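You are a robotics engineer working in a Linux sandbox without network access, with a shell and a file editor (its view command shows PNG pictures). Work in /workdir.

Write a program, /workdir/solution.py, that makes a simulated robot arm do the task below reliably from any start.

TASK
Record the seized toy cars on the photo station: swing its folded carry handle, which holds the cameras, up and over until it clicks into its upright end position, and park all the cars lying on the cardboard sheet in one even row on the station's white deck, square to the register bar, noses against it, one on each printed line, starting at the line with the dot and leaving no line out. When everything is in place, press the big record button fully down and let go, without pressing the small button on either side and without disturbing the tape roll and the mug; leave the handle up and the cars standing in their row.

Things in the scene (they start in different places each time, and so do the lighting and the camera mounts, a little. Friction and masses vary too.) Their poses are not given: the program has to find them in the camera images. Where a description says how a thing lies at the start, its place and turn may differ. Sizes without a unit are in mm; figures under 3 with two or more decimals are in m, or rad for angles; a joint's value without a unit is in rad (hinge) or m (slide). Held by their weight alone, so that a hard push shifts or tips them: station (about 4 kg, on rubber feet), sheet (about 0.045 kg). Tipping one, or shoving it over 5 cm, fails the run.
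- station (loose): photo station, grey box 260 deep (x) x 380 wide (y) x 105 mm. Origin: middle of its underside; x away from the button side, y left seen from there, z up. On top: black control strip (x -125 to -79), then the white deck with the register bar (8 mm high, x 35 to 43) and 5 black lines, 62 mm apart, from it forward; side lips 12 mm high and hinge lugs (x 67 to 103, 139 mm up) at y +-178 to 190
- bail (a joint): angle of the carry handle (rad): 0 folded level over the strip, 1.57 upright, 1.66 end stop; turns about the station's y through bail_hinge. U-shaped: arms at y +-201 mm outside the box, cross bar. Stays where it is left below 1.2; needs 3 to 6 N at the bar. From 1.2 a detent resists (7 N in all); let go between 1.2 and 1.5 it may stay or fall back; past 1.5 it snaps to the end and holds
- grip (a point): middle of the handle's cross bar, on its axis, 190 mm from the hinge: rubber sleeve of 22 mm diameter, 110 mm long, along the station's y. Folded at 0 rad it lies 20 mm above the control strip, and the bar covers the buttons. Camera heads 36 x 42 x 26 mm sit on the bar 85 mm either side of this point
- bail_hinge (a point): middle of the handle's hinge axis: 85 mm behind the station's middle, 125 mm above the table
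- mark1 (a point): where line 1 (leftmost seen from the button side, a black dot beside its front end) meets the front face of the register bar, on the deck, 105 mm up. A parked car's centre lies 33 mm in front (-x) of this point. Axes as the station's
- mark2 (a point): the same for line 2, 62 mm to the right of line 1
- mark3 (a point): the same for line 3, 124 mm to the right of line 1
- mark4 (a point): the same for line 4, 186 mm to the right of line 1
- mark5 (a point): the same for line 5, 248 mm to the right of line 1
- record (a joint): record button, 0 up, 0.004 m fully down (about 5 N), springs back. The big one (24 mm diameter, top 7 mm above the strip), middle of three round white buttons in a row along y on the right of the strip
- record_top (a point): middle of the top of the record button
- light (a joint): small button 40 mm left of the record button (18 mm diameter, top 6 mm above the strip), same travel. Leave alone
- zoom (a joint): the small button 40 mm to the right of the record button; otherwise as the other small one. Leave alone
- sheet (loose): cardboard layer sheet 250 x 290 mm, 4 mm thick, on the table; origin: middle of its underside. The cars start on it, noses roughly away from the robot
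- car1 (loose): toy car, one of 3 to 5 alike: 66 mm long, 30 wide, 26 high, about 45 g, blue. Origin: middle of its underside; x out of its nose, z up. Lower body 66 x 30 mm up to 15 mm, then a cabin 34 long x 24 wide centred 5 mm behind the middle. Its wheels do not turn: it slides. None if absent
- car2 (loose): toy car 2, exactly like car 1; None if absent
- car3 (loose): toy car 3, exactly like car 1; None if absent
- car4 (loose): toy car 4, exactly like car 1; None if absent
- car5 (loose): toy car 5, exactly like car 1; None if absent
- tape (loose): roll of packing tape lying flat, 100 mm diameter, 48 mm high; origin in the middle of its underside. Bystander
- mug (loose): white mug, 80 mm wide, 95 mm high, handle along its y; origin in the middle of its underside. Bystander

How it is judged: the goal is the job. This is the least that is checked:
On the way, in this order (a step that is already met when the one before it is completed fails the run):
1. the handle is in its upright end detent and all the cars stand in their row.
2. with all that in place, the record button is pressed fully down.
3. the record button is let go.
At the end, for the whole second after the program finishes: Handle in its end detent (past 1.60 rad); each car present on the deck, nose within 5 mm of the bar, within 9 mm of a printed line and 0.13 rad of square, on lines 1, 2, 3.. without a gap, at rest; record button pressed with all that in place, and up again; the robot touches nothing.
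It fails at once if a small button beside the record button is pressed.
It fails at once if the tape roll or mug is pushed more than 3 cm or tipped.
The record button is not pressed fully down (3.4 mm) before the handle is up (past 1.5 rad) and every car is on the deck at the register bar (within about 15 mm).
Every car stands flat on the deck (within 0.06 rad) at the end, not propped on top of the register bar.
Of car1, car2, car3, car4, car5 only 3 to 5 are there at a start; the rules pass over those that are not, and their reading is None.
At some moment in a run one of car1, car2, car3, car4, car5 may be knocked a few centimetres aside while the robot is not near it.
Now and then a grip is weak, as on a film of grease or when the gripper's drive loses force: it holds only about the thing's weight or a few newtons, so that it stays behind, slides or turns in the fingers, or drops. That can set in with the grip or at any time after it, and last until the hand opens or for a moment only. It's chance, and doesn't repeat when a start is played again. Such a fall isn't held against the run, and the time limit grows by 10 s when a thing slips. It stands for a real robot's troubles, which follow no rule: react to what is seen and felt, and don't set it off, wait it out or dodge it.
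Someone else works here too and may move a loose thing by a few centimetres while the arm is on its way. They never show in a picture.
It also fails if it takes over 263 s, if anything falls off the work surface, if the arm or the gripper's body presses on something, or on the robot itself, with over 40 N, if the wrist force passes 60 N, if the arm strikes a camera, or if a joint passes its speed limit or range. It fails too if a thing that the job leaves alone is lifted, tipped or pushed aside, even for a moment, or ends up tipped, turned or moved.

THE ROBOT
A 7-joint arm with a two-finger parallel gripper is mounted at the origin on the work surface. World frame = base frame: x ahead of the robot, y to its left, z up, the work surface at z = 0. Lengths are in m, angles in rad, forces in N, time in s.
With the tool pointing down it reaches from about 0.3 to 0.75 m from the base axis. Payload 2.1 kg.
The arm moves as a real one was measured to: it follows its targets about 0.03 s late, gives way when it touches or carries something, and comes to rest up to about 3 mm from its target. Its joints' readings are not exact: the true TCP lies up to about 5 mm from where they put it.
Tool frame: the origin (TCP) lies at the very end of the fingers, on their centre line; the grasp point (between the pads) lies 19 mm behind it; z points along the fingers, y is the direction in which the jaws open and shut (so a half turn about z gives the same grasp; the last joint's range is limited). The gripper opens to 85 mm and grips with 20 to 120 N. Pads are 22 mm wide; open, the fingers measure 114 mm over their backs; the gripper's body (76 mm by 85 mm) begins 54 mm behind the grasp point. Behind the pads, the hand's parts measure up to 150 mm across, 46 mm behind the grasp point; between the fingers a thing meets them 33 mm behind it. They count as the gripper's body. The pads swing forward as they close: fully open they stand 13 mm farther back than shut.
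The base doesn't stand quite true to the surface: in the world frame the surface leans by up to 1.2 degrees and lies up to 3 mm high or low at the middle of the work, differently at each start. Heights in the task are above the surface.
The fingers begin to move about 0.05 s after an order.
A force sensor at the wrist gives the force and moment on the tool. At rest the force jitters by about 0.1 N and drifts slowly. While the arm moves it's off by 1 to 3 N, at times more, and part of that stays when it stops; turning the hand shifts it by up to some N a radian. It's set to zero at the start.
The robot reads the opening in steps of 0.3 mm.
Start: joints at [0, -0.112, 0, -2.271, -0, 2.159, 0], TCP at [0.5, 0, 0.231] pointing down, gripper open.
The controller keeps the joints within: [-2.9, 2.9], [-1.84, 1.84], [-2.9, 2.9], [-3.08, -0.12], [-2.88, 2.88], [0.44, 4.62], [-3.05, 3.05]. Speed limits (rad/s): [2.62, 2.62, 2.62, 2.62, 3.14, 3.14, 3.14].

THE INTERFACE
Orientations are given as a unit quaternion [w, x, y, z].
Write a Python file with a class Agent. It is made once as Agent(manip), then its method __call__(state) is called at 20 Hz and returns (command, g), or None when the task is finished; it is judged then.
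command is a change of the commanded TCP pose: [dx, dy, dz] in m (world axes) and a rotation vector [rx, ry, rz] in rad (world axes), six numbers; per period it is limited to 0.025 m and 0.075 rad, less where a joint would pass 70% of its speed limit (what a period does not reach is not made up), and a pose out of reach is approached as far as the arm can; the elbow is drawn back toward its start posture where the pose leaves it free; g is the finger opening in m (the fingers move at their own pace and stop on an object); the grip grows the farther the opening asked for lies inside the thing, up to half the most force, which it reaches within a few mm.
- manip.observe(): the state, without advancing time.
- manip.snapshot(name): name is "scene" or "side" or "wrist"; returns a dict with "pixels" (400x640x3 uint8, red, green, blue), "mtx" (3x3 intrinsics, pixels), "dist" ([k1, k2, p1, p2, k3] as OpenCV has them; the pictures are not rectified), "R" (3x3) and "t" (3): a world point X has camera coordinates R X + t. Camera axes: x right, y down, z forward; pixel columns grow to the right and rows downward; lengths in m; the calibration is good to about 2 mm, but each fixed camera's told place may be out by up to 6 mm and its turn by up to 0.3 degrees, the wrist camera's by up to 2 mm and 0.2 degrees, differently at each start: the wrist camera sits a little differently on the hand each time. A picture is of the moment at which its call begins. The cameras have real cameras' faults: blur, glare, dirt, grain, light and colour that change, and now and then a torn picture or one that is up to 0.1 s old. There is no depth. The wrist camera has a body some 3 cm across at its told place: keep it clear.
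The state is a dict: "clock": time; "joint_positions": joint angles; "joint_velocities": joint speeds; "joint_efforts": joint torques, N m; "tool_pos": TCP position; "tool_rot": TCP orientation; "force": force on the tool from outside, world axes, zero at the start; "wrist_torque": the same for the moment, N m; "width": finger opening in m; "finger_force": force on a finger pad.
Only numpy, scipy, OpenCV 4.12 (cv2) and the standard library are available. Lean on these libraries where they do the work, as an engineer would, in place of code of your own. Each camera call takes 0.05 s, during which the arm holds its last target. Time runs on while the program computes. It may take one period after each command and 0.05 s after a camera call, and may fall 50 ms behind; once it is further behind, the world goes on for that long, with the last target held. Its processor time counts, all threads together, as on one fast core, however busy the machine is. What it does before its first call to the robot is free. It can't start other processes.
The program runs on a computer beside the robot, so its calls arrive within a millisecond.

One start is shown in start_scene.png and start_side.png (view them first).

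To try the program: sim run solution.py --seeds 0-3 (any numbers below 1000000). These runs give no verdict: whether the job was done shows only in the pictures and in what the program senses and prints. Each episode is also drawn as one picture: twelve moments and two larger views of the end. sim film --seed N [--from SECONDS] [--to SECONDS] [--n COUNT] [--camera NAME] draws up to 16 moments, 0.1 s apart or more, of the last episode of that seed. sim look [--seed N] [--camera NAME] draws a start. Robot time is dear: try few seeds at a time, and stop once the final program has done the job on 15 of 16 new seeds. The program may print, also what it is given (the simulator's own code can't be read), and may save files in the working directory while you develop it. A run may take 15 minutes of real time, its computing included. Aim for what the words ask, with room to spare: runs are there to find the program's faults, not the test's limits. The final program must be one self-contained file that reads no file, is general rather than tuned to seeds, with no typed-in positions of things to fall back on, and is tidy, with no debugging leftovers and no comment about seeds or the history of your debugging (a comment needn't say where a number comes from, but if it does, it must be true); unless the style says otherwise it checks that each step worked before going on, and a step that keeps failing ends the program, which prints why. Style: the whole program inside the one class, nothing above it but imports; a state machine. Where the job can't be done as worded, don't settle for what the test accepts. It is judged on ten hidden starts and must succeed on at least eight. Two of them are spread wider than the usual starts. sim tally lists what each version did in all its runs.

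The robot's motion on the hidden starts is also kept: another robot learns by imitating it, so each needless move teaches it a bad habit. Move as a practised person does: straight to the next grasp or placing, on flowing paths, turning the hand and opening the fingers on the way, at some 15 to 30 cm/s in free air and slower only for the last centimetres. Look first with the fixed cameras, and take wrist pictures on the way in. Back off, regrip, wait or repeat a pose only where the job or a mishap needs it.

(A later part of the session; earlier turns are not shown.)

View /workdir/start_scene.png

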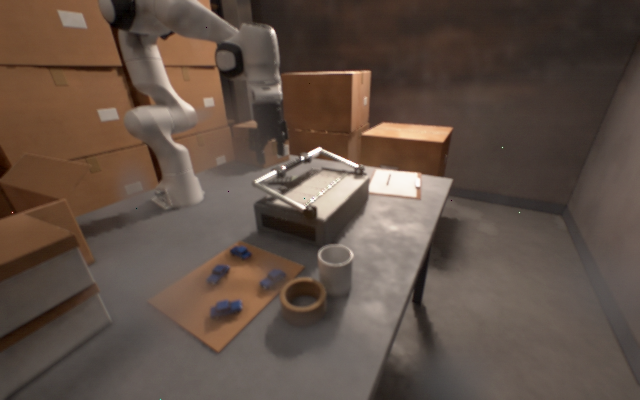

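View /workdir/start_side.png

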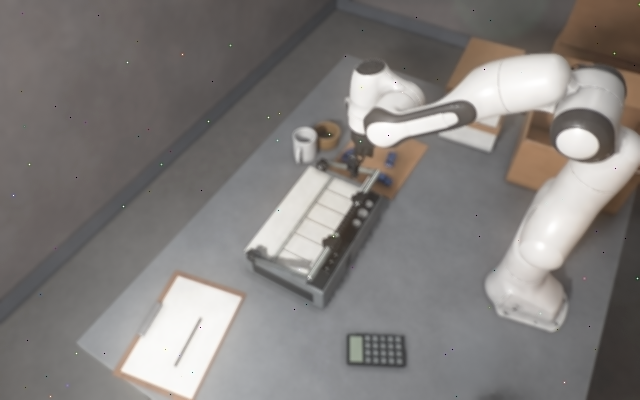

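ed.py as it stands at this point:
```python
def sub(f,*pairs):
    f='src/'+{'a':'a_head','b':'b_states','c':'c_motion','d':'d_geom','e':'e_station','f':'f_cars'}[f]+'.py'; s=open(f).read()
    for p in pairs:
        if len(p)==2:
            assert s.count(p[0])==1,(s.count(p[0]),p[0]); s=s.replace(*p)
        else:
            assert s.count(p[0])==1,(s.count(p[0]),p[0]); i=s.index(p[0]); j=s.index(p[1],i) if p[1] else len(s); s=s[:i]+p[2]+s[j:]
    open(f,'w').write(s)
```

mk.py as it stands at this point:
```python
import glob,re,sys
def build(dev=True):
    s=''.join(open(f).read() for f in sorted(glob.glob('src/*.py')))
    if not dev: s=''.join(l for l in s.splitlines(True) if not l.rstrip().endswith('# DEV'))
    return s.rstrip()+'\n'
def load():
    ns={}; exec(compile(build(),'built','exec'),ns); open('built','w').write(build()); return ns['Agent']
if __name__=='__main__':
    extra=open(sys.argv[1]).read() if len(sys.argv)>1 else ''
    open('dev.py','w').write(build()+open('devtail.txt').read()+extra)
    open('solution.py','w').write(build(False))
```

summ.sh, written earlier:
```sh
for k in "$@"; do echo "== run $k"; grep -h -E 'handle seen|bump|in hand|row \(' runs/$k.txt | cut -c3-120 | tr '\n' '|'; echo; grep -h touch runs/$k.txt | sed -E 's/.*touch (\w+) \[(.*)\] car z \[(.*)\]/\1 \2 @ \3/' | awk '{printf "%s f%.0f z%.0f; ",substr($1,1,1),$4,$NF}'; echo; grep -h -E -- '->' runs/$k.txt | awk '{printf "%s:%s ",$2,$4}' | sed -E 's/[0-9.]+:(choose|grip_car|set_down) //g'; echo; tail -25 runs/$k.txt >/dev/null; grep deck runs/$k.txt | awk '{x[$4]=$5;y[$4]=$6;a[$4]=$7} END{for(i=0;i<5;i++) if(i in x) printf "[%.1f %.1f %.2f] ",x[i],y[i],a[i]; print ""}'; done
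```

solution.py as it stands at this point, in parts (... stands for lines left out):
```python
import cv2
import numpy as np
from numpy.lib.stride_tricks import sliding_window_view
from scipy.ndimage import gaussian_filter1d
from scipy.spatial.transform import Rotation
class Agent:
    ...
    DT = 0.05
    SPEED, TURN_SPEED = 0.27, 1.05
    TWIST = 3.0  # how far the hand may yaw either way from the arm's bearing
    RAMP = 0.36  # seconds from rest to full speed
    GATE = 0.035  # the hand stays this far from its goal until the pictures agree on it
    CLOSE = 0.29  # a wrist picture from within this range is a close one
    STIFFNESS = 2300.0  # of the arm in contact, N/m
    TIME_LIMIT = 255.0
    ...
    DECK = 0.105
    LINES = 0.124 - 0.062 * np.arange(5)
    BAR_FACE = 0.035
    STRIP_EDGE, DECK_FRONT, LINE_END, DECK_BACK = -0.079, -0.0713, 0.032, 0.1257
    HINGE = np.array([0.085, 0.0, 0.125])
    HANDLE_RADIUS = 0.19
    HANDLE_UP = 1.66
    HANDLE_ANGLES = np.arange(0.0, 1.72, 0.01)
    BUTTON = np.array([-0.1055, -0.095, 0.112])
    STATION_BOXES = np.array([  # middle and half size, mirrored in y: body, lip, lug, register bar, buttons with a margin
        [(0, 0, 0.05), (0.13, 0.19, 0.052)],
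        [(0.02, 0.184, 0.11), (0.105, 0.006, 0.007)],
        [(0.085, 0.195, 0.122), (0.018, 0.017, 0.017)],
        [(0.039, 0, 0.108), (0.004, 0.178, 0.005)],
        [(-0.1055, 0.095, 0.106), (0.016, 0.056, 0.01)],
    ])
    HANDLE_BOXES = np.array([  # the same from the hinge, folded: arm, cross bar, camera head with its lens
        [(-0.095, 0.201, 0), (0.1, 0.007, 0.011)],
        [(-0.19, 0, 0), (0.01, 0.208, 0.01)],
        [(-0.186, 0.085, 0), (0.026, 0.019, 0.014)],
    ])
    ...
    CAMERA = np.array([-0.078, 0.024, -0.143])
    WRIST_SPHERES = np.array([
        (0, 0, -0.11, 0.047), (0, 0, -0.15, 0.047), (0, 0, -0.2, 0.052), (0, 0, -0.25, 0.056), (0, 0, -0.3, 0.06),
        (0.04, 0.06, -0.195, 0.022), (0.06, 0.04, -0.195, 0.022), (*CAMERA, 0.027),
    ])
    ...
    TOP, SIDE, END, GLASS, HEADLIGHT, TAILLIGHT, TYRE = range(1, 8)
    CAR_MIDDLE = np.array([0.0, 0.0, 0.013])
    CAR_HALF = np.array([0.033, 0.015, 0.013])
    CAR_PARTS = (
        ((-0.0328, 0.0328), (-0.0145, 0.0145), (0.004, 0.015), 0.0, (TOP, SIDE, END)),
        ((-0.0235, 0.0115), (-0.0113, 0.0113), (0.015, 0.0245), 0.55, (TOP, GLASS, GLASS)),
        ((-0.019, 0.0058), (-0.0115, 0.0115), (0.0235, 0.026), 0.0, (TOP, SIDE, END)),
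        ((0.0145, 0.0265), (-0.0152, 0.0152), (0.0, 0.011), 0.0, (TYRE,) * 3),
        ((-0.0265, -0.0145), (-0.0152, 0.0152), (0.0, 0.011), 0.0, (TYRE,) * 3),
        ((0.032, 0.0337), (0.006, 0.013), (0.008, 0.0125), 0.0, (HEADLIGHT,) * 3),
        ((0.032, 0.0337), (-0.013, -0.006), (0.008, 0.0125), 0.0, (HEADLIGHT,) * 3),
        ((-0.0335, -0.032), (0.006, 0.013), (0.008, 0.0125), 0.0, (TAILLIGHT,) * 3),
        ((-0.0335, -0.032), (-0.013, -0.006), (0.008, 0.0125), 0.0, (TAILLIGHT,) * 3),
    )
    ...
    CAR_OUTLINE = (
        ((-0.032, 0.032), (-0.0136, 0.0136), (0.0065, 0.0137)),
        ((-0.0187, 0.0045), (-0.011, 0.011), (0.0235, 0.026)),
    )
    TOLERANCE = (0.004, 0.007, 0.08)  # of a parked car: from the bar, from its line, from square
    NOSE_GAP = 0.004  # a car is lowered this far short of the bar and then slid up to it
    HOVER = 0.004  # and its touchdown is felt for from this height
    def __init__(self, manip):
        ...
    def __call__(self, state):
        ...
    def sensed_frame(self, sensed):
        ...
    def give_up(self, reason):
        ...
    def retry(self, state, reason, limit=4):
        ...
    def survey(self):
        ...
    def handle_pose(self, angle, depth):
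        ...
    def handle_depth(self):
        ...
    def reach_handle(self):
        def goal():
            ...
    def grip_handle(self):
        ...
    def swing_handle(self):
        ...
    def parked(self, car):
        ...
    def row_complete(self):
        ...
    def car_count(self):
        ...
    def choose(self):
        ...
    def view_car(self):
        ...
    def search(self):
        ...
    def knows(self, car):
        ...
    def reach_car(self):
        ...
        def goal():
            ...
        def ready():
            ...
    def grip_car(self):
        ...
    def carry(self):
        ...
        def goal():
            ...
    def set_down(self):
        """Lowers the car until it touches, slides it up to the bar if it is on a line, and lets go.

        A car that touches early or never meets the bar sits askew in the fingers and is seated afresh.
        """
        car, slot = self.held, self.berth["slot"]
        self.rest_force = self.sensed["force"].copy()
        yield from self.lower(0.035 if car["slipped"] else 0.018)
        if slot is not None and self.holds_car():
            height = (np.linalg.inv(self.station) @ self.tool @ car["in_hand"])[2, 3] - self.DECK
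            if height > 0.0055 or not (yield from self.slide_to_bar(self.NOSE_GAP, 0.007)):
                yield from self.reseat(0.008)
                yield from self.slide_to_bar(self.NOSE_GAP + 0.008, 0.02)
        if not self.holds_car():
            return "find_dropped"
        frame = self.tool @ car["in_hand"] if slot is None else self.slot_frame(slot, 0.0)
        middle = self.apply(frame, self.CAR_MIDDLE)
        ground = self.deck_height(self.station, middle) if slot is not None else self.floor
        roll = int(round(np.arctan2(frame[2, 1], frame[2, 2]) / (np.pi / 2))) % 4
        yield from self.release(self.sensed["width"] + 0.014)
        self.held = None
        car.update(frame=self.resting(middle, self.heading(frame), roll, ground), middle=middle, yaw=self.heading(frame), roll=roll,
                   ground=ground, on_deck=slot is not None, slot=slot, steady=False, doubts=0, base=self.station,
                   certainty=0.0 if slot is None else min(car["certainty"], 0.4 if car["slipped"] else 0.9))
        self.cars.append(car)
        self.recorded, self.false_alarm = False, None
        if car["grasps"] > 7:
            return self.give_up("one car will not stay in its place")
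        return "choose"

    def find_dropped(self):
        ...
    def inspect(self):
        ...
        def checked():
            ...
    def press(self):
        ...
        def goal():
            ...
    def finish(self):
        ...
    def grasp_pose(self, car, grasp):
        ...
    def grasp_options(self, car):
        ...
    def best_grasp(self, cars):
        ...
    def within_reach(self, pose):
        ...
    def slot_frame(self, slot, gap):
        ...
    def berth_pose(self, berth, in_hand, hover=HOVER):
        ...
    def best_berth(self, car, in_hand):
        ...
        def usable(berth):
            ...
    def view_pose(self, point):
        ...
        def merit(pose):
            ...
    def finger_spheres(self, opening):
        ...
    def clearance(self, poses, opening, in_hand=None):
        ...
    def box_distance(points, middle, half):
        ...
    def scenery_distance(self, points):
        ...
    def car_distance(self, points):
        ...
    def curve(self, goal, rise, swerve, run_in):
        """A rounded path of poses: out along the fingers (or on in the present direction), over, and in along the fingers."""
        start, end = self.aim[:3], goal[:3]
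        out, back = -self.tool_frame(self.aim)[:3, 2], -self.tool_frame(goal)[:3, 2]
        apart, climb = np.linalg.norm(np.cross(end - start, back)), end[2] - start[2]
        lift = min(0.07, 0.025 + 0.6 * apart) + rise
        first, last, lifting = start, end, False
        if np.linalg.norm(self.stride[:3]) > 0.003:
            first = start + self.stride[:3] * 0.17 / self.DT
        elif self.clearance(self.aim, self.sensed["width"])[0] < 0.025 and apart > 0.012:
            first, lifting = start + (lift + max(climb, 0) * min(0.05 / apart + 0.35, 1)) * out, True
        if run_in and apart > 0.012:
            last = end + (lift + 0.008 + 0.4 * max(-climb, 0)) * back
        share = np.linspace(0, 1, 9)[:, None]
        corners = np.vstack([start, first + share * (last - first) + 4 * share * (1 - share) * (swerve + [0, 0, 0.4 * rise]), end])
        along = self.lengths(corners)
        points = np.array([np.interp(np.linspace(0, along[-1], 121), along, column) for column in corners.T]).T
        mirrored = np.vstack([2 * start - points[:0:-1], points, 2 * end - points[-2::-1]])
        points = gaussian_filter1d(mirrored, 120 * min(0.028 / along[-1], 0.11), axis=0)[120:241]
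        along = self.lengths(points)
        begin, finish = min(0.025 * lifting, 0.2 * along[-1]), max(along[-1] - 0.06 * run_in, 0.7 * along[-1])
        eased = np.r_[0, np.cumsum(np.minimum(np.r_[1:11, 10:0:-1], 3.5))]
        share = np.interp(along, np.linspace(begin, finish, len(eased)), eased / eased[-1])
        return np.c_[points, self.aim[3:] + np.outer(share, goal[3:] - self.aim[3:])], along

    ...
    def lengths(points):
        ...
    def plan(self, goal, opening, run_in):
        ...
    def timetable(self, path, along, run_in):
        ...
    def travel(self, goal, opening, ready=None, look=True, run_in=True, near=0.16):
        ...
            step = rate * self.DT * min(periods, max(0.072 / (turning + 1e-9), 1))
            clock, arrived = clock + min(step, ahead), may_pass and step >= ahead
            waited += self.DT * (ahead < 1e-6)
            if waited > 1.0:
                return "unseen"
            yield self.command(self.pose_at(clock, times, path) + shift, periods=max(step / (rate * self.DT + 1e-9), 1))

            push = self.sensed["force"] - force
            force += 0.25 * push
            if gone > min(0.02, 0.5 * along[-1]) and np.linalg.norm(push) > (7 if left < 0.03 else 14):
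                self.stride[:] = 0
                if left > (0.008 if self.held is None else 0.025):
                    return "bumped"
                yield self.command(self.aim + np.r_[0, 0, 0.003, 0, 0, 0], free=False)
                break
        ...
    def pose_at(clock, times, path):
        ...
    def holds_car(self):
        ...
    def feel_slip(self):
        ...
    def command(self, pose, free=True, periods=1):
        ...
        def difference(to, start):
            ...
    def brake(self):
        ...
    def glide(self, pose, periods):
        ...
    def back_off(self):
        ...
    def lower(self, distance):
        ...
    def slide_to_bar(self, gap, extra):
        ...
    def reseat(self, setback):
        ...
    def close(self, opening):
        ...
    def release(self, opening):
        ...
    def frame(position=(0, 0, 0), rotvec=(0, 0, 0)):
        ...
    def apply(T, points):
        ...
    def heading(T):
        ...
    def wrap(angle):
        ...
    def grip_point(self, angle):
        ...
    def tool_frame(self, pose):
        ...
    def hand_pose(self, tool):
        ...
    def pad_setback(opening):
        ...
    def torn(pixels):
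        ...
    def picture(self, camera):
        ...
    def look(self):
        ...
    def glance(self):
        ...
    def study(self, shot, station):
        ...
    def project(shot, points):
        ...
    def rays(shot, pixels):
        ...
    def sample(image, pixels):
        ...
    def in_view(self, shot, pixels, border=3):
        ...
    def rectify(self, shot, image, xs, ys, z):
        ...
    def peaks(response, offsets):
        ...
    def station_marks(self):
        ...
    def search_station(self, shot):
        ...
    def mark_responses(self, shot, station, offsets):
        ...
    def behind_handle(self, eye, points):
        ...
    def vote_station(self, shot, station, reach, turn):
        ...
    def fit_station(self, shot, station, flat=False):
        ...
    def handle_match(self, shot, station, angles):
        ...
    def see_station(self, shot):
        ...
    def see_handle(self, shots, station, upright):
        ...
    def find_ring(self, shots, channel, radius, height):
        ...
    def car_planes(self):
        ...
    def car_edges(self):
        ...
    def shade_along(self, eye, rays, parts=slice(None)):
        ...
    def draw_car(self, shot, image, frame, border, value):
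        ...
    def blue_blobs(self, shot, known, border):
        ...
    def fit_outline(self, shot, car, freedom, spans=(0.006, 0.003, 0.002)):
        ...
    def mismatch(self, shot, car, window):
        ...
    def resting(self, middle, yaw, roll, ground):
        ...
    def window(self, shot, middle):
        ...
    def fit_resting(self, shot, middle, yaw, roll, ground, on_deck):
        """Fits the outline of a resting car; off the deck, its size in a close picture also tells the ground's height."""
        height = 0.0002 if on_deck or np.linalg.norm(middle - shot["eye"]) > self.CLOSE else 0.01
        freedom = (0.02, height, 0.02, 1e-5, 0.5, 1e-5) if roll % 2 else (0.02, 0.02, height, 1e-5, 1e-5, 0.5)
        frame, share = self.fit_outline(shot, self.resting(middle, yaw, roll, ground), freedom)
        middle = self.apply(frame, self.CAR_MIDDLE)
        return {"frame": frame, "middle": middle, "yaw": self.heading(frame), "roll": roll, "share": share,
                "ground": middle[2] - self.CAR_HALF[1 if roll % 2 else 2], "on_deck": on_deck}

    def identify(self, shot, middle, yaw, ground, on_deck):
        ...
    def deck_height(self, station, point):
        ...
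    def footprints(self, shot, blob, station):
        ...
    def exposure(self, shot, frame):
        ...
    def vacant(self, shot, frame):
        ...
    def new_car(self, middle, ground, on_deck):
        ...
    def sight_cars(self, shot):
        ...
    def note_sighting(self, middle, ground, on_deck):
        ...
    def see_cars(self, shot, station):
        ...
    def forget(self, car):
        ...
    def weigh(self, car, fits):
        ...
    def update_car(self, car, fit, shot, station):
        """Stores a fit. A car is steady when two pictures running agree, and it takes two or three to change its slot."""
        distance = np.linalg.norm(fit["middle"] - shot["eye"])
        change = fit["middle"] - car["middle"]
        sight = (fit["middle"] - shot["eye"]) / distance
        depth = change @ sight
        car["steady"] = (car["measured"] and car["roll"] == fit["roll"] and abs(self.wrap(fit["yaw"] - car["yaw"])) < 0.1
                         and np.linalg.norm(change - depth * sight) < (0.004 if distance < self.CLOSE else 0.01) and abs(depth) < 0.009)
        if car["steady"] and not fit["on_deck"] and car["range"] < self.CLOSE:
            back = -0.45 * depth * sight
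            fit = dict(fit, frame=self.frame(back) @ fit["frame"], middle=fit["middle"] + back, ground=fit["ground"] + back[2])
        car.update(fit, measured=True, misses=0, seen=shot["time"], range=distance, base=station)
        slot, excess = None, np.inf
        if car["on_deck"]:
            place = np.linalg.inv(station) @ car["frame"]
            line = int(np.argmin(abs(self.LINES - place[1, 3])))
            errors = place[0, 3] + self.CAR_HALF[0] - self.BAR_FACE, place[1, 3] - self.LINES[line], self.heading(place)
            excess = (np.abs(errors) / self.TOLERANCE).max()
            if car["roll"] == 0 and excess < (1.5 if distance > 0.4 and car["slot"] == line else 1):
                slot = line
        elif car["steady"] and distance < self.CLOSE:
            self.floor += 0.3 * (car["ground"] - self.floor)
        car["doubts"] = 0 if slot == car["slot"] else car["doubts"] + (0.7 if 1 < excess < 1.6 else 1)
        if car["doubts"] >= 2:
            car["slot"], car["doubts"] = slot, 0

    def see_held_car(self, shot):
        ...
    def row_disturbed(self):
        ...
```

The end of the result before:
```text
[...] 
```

```bash
cd /workdir && awk '$2>28 && $2<52' runs/17.txt | grep -v -E 'slide|in hand|press \[|deck' | cut -c1-230; python3 viz.py 17 13.2 30.2 31.3 31.6 33.3 35.1 35.5 36.2 37.4
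```

View /workdir/pics/z.png

View /workdir/pics/film_32_11.png

```text
1 28.11 -> set_down
1 28.21 touch True [-0.389  0.035  2.88 ] car z [ -1.1  60.8 107.1]
1 28.56 -> choose
1 28.56 -> reach_car
1 28.56 plan (0 0.040) slack 2.000 len 0.747 rooms [ 3.6 13.8] goal [ 0.547 -0.199  0.01   0.766  0.145 -1.384]
2 29.16 look ([540.6 248.7   5.5] -0.087 True 1.660) () 3
2 30.71 look None () 3
2 31.11 look None ((T [ 546.9 -210.    20.2] -2.982 3 0.800 1.410 S None)) 3
2 31.31 look None ((T [ 546.5 -210.9   32.3] -2.943 3 0.767 1.410 - None)) 3
2 31.51 look None ((T [ 546.9 -211.4   35.1] -2.932 3 0.667 2.143 S None)) 3
1 32.21 -> grip_car
1 32.46 grip 63.130 65.369 [0.989 0.485 1.33 ] q7 0.540 err [-0.   0.8  3.2 -1.9 -2.8 20.6] ground 20.112
1 32.46 -> carry
1 32.46 plan (0 0) slack 2.000 len 0.023 rooms [12.9  8.6] goal [ 0.548 -0.217  0.013 -0.775 -0.167 -1.36 ]
1 34.36 -> set_down
1 34.61 touch True [0.165 2.643 3.055] car z [  44.4 -458.9    5.5]
1 34.76 -> choose
1 34.76 -> reach_car
1 34.76 plan (0 0) slack 0.777 len 0.008 rooms [ 5.8 12.4] goal [ 0.546 -0.212  0.013 -0.022  0.098 -2.919]
2 34.91 look None ((T [ 553.1 -249.8   17.9] -2.874 0 0.700 0.579 - None)) 3
2 35.11 look None () 3
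2 35.31 look None () 3
2 35.51 look None () 2
1 35.51 -> choose
1 35.51 -> view_car
1 35.51 plan (0 0) slack 36.299 len 0.149 rooms [  3.2 137. ] goal [ 0.554 -0.225  0.156  0.     0.    -1.36 ]
2 35.81 look None () 3
2 36.01 look None () 3
2 36.21 look None () 3
1 36.21 -> choose
1 36.21 -> view_car
1 36.21 plan (0 0) slack 80.770 len 0.134 rooms [ 78.3 109.3] goal [ 0.585 -0.315  0.156  0.     0.    -1.36 ]
2 36.41 look None () 2
1 36.41 -> choose
1 36.41 -> view_car
1 36.41 plan (0 0) slack 113.669 len 0.187 rooms [115.8 155.3] goal [ 0.435 -0.151  0.156  0.     0.    -1.36 ]
2 36.86 look None () 5
2 37.06 look None () 4
2 37.26 look None () 4
2 37.46 look None () 3
1 37.46 -> choose
1 37.46 -> view_car
1 37.46 plan (0 0) slack 139.327 len 0.153 rooms [158.6 155.3] goal [ 0.491 -0.293  0.156  0.     0.    -1.36 ]
2 37.66 look None () 3
2 37.86 look None () 3
2 38.06 look None () 2
1 38.06 -> choose
1 38.06 -> view_car
1 38.06 plan (0 0) slack 139.327 len 0.294 rooms [158.6 155.3] goal [ 0.263 -0.14   0.156  0.     0.    -1.36 ]
2 38.76 look None () 5
2 39.01 look None () 4
1 39.01 -> choose
1 39.01 -> view_car
1 39.01 plan (0 0) slack 105.327 len 0.259 rooms [158.6 121.3] goal [ 0.508 -0.352  0.156  0.     0.    -1.36 ]
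2 39.81 look None () 4
2 40.01 look None () 3
2 40.21 look None () 2
1 40.21 -> choose
1 40.21 -> view_car
1 40.21 plan (0 0) slack 129.185 len 0.133 rooms [150.  155.3] goal [ 0.534 -0.469  0.156  0.     0.    -1.36 ]
2 40.51 look None () 4
2 40.71 look None () 3
1 40.71 -> choose
1 40.71 -> view_car
1 40.71 plan (0 0) slack 139.327 len 0.371 rooms [150.  155.3] goal [ 0.281 -0.229  0.156  0.     0.    -1.36 ]
2 41.26 look None () 3
2 41.81 look None () 5
2 42.01 look None () 3
1 42.01 -> choose
1 42.01 -> view_car
1 42.01 plan (0 0) slack 139.327 len 0.219 rooms [158.6 155.3] goal [ 0.404 -0.428  0.156  0.     0.    -1.36 ]
2 42.66 look None () 3
2 42.86 look None () 2
1 42.86 -> choose
1 42.86 -> view_car
1 42.86 plan (0 0) slack 139.327 len 0.133 rooms [158.6 155.3] goal [ 0.4   -0.51   0.156  0.     0.    -1.36 ]
2 43.16 look None () 3
2 43.36 look None ((T [ 409.6 -535.    24.9] 0.244 3 0.654 0.154 - None)) 3
2 43.56 look None () 2
1 43.56 -> choose
1 43.56 -> search
1 43.56 plan (0 0) slack 141.826 len 0.346 rooms [158.6 173. ] goal [ 0.571 -0.218  0.227  0.     0.    -1.36 ]
2 44.16 look None () 3
2 44.16 look None () 3
1 44.16 -> choose
1 44.16 -> view_car
1 44.16 plan (0 0) slack 139.327 len 0.183 rooms [181.2 155.3] goal [ 0.462 -0.546  0.156  0.     0.    -1.36 ]
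2 44.58 look None () 4
2 44.77 look None () 4
2 44.98 look None () 3
2 45.17 look None () 2
1 45.17 -> choose
1 45.17 -> view_car
1 45.17 plan (0 0) slack 141.931 len 0.070 rooms [159.9 183.7] goal [ 0.48  -0.587  0.186 -0.293 -0.063 -1.36 ]
2 45.48 look None () 3
2 45.67 look None () 2
1 45.67 -> choose
1 45.67 -> view_car
1 45.67 plan (0 0) slack 140.109 len 0.265 rooms [183.  155.3] goal [ 0.223 -0.567  0.156  0.     0.    -1.36 ]
2 46.27 look None () 2
1 46.27 -> choose
1 46.27 -> search
1 46.27 plan (0 0) slack 150.068 len 0.456 rooms [182.2 173. ] goal [ 0.571 -0.218  0.227  0.     0.    -1.36 ]
2 46.88 look None () 2
2 47.33 look None (( [ 521.  -608.7   22.9] -3.102 2 0.714 0.026 - None)) 4
2 47.33 look None (( [ 534.5 -587.9   22.9] -3.119 2 0.810 0.022 - None)) 3
1 47.33 -> choose
1 47.33 -> reach_car
1 47.33 plan (0 0) slack 2.000 len 0.330 rooms [201.2  15.3] goal [ 0.535 -0.599  0.016 -0.78  -0.017 -1.549]
2 48.08 look None () 2
1 48.08 -> choose
1 48.08 -> search
1 48.08 plan (0 0) slack 111.735 len 0.282 rooms [155.2 168.5] goal [ 0.571 -0.218  0.227  0.     0.    -1.432]
2 48.73 look None () 2
2 48.98 look None (( [ 488.4 -327.7   22.1] 2.708 0 0.974 0.999 - None)) 3
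2 48.98 look None (( [ 488.5 -328.3   22.1] 2.709 0 0.974 0.999 S None)) 3
1 48.98 -> choose
1 48.98 -> reach_car
1 48.98 plan (0 0) slack 6.604 len 0.235 rooms [150.3  11.6] goal [ 0.489 -0.329  0.013  0.042  0.091 -3.575]
2 50.08 look None ((T [ 488.1 -327.8   22.1] 2.724 0 0.974 1.767 S None)) 3
2 50.28 look None ((T [ 486.  -329.4   16.2] 2.712 0 1.000 1.767 S None)) 3
2 50.48 look None ((T [ 484.9 -329.4   14.3] 2.708 0 1.000 1.767 S None)) 3
2 50.68 look None ((T [ 484.6 -328.9   14.2] 2.710 0 1.000 1.767 S None)) 3
2 50.88 look None ((T [ 484.  -328.4   13.7] 2.715 0 0.973 1.767 S None)) 3
2 51.08 look None ((T [ 483.9 -328.1   14.3] 2.716 0 0.977 1.767 S None)) 3
2 51.28 look None ((T [ 483.8 -327.4   14.7] 2.719 0 0.977 1.767 S None)) 3
1 51.88 -> grip_car
```

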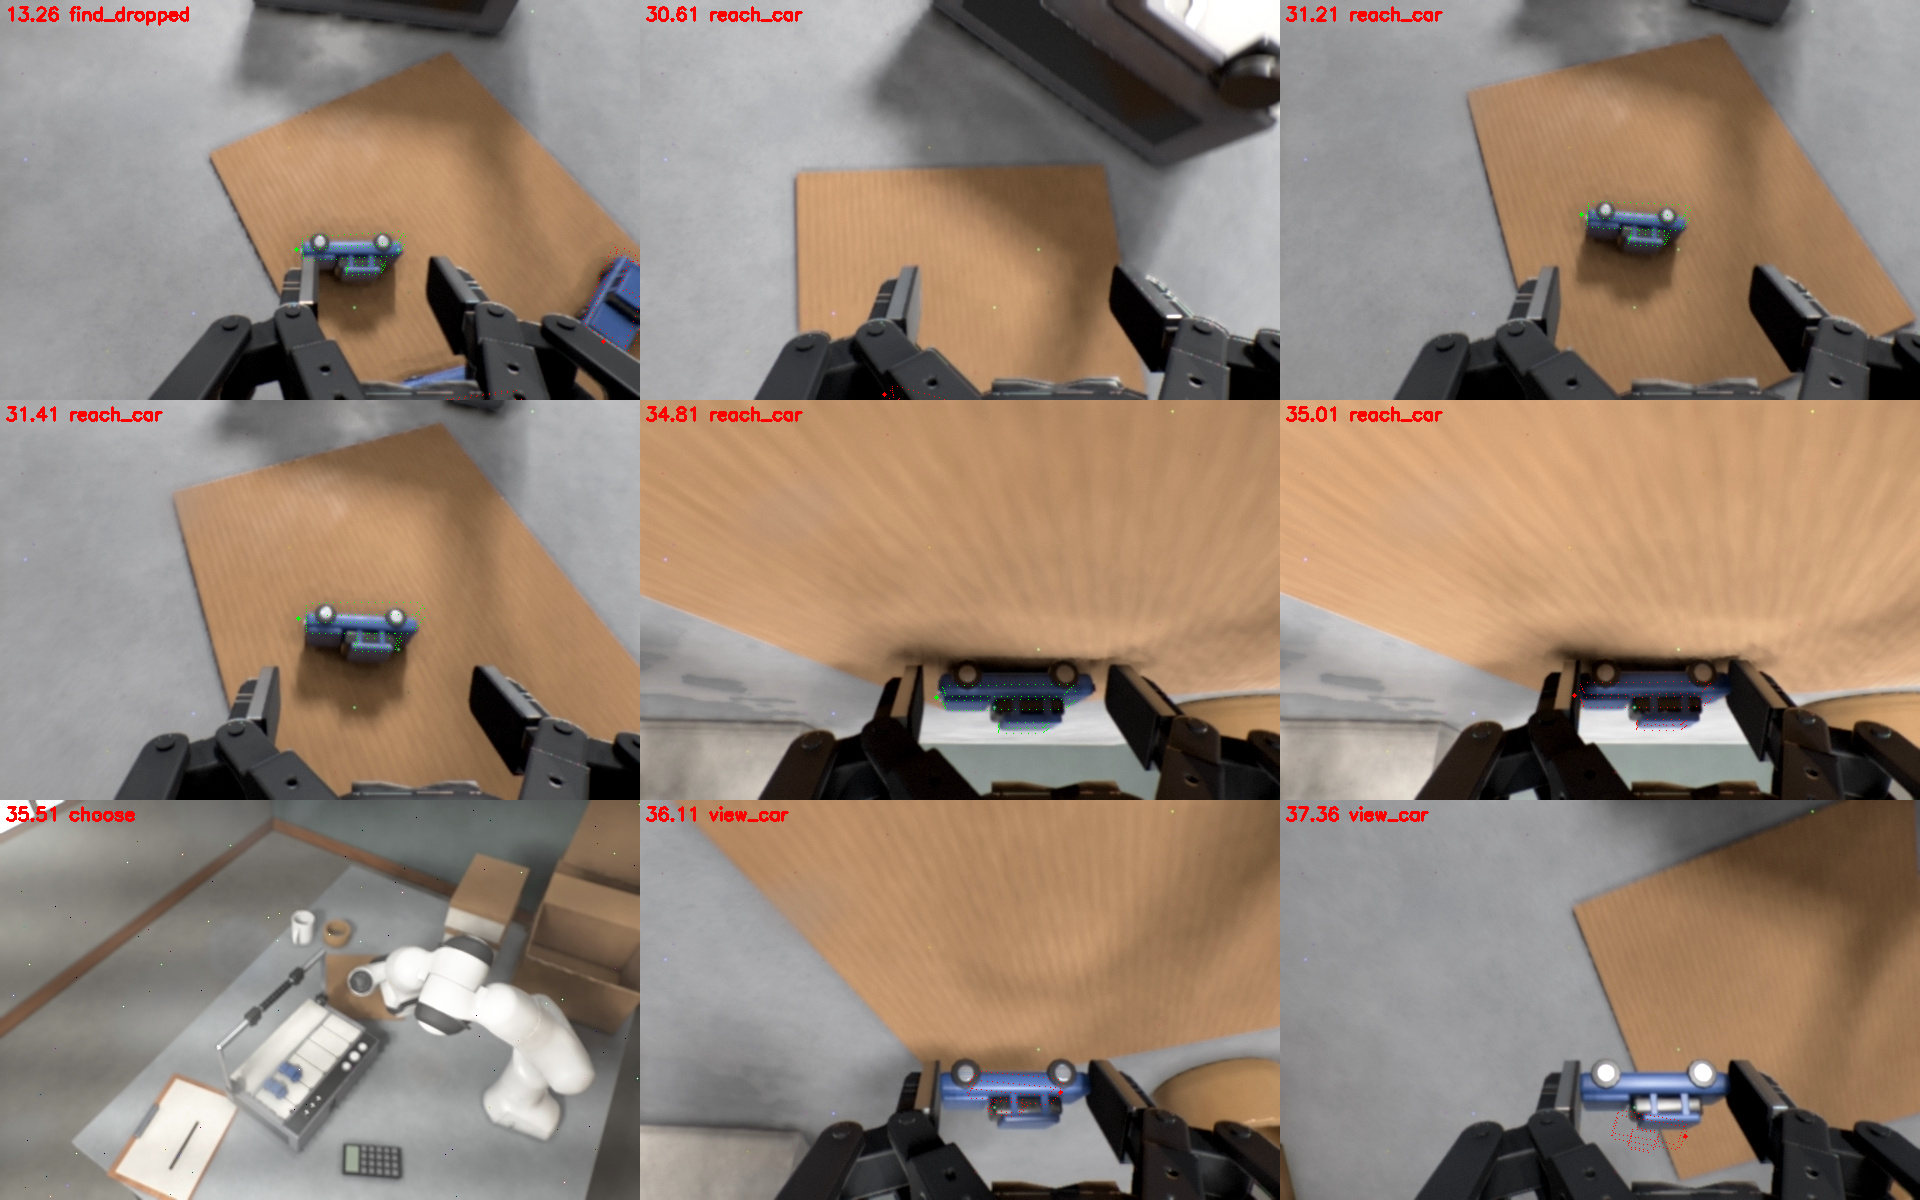

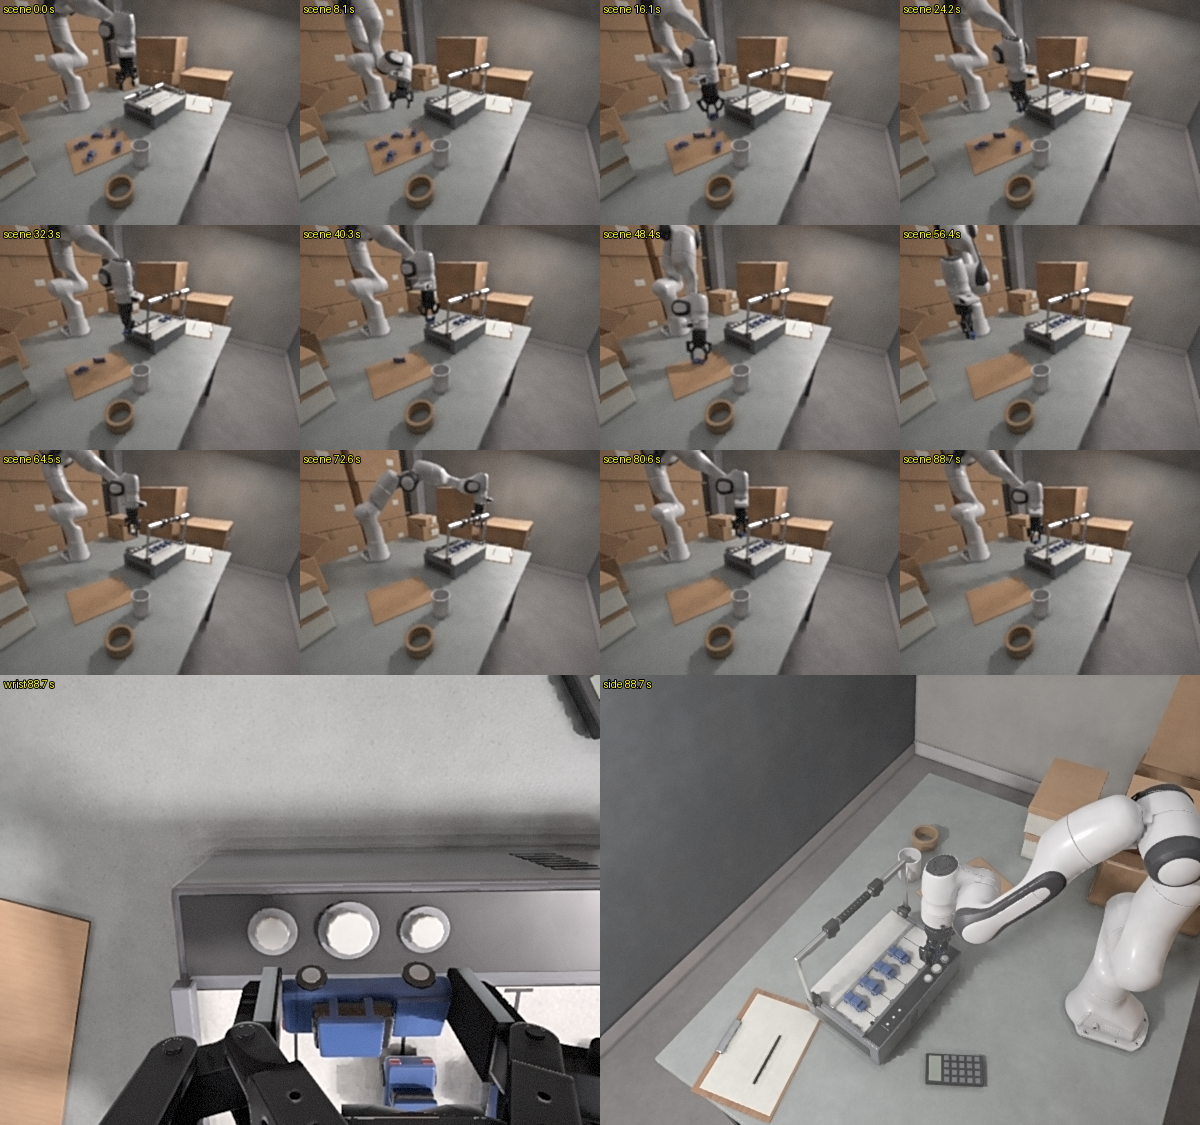

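```bash
cd /workdir && python3 - <<'E'
from ed import sub
sub('c',('''        apart, climb = np.linalg.norm(np.cross(end - start, back)), end[2] - start[2]
''','''        apart = max(np.linalg.norm(np.cross(end - start, back)), 0.04 * np.linalg.norm(goal[3:] - self.aim[3:]))
        climb = end[2] - start[2]
'''),
('''            push = self.sensed["force"] - force
''','''            if self.held is None and self.sensed["finger_force"] > 15 and self.sensed["width"] > self.opening + 0.003:
                yield from self.release(self.sensed["width"] + 0.012)
                return "bumped"
            push = self.sensed["force"] - force
'''))
sub('f',("height = 0.0002 if on_deck or np","height = 0.0002 if on_deck or roll or np"),
('''        elif car["steady"] and distance < self.CLOSE:''','''        elif car["steady"] and distance < self.CLOSE and car["roll"] == 0:'''),
("off the deck, its size in a close picture also tells the ground's height","a close picture of an upright one off the deck also tells the ground's height"))
sub('b',('''            return self.give_up("one car will not stay in its place")
''','''            return self.give_up("one car will not stay in its place")
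        if slot is None:
            yield from self.back_off()
'''))
E
python3 mk.py inj3.txt; sim run dev.py --seeds 10-11; bash summ.sh 19 20
```

```text
seed 10: ran (13.63 s, 0.18 s of it while the program computed)
  peaks (forces smoothed over 0.04 s; joint_speed as a share of its limit): {'wrist_N': 15.47, 'joint_speed': 0.56}
  printed:
    9.7 s: a car slipped out of the fingers; trying again.
    12.3 s: the way with a car ended changed; trying again.
    12.3 s: the way with a car ended changed; trying again.
    12.3 s: the way with a car ended changed; trying again.
    12.3 s: the way with a car ended changed; trying again.
    12.3 s: the way with a car ended changed; trying again.
    12.3 s: the way with a car ended changed; trying again.
    12.3 s: the way with a car ended changed; trying again.
    12.3 s: the way with a car ended changed; trying again.
    Giving up at 12.3 s: the way with a car ended changed, 9 times.
    run 19
seed 11: ran (61.76 s, 0.36 s of it while the program computed)
  peaks (forces smoothed over 0.04 s; joint_speed as a share of its limit): {'wrist_N': 18.04, 'joint_speed': 0.75}; upsets: ['car4 knocked at 22.5 s']
  printed:
    12.8 s: a car slipped out of the fingers; trying again.
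    Done at 60.3 s: handle up, 5 cars in their row, record pressed.
    run 20
seed 10 drawn, picture: /workdir/pics/film_34_10.png
seed 11 drawn, picture: /workdir/pics/film_34_11.png
2 run
== run 19
0.00 handle seen at 0.380 1.945|4.98 handle seen at 1.640 1.343|

0.00:reach_handle 2.88:grip_handle 3.28:swing_handle 4.98:reach_car 8.53:carry 8.93:find_dropped 9.68:reach_car 12.33:carry 12.33:carry 12.33:carry 12.33:carry 12.33:carry 12.33:carry 12.33:carry 12.33:carry 12.33:carry 12.33:None 

== run 20
0.00 handle seen at 0.080 1.682|5.35 handle seen at 1.610 1.386|11.20 bump [ 3.  -8.3 27. ] 0.021|15.40 in hand -0.500|17.25 in hand -0.500|17.65 in hand 0.000|17.85 in hand 1.000|18.05 in hand 1.500|23.85 in hand 1.500|25.45 in hand 1.000|25.90 in hand 1.500|26.10 in hand 1.000|26.30 in hand 0.500|31.80 in hand -1.000|33.15 in hand -1.500|33.55 in hand -0.500|33.75 in hand -0.500|33.95 in hand -0.500|34.15 in hand 0.000|39.40 in hand 1.000|40.35 in hand 0.000|41.05 in hand 0.000|41.25 in hand 0.000|41.45 in hand 0.500|41.65 in hand 0.000|53.30 in hand -1.500|53.95 in hand -3.000|54.35 in hand -3.500|54.55 in hand -2.000|54.75 in hand -2.000|59.05 row () [0.185 0.105 0.102 0.163 0.272]|60.30 row () [0.214 0.118 0.072 0.132 0.278]|
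T f3 z29; T f7 z105; T f5 z106; T f4 z108; T f4 z107; T f8 z4; T f4 z106; 
0.00:reach_handle 2.95:grip_handle 3.35:swing_handle 5.35:reach_car 8.95:carry 12.50:find_dropped 12.75:reach_car 14.85:carry 19.30:reach_car 23.30:carry 27.40:reach_car 31.25:carry 35.30:reach_car 38.85:carry 42.70:reach_car 46.10:carry 50.05:reach_car 52.75:carry 56.20:inspect 57.55:press 60.30:finish 60.30:None 
[1.0 4.7 0.04] [1.5 1.0 0.02] [-1.7 0.1 0.01] [-1.7 0.4 0.01] [1.1 2.6 -0.00]
```

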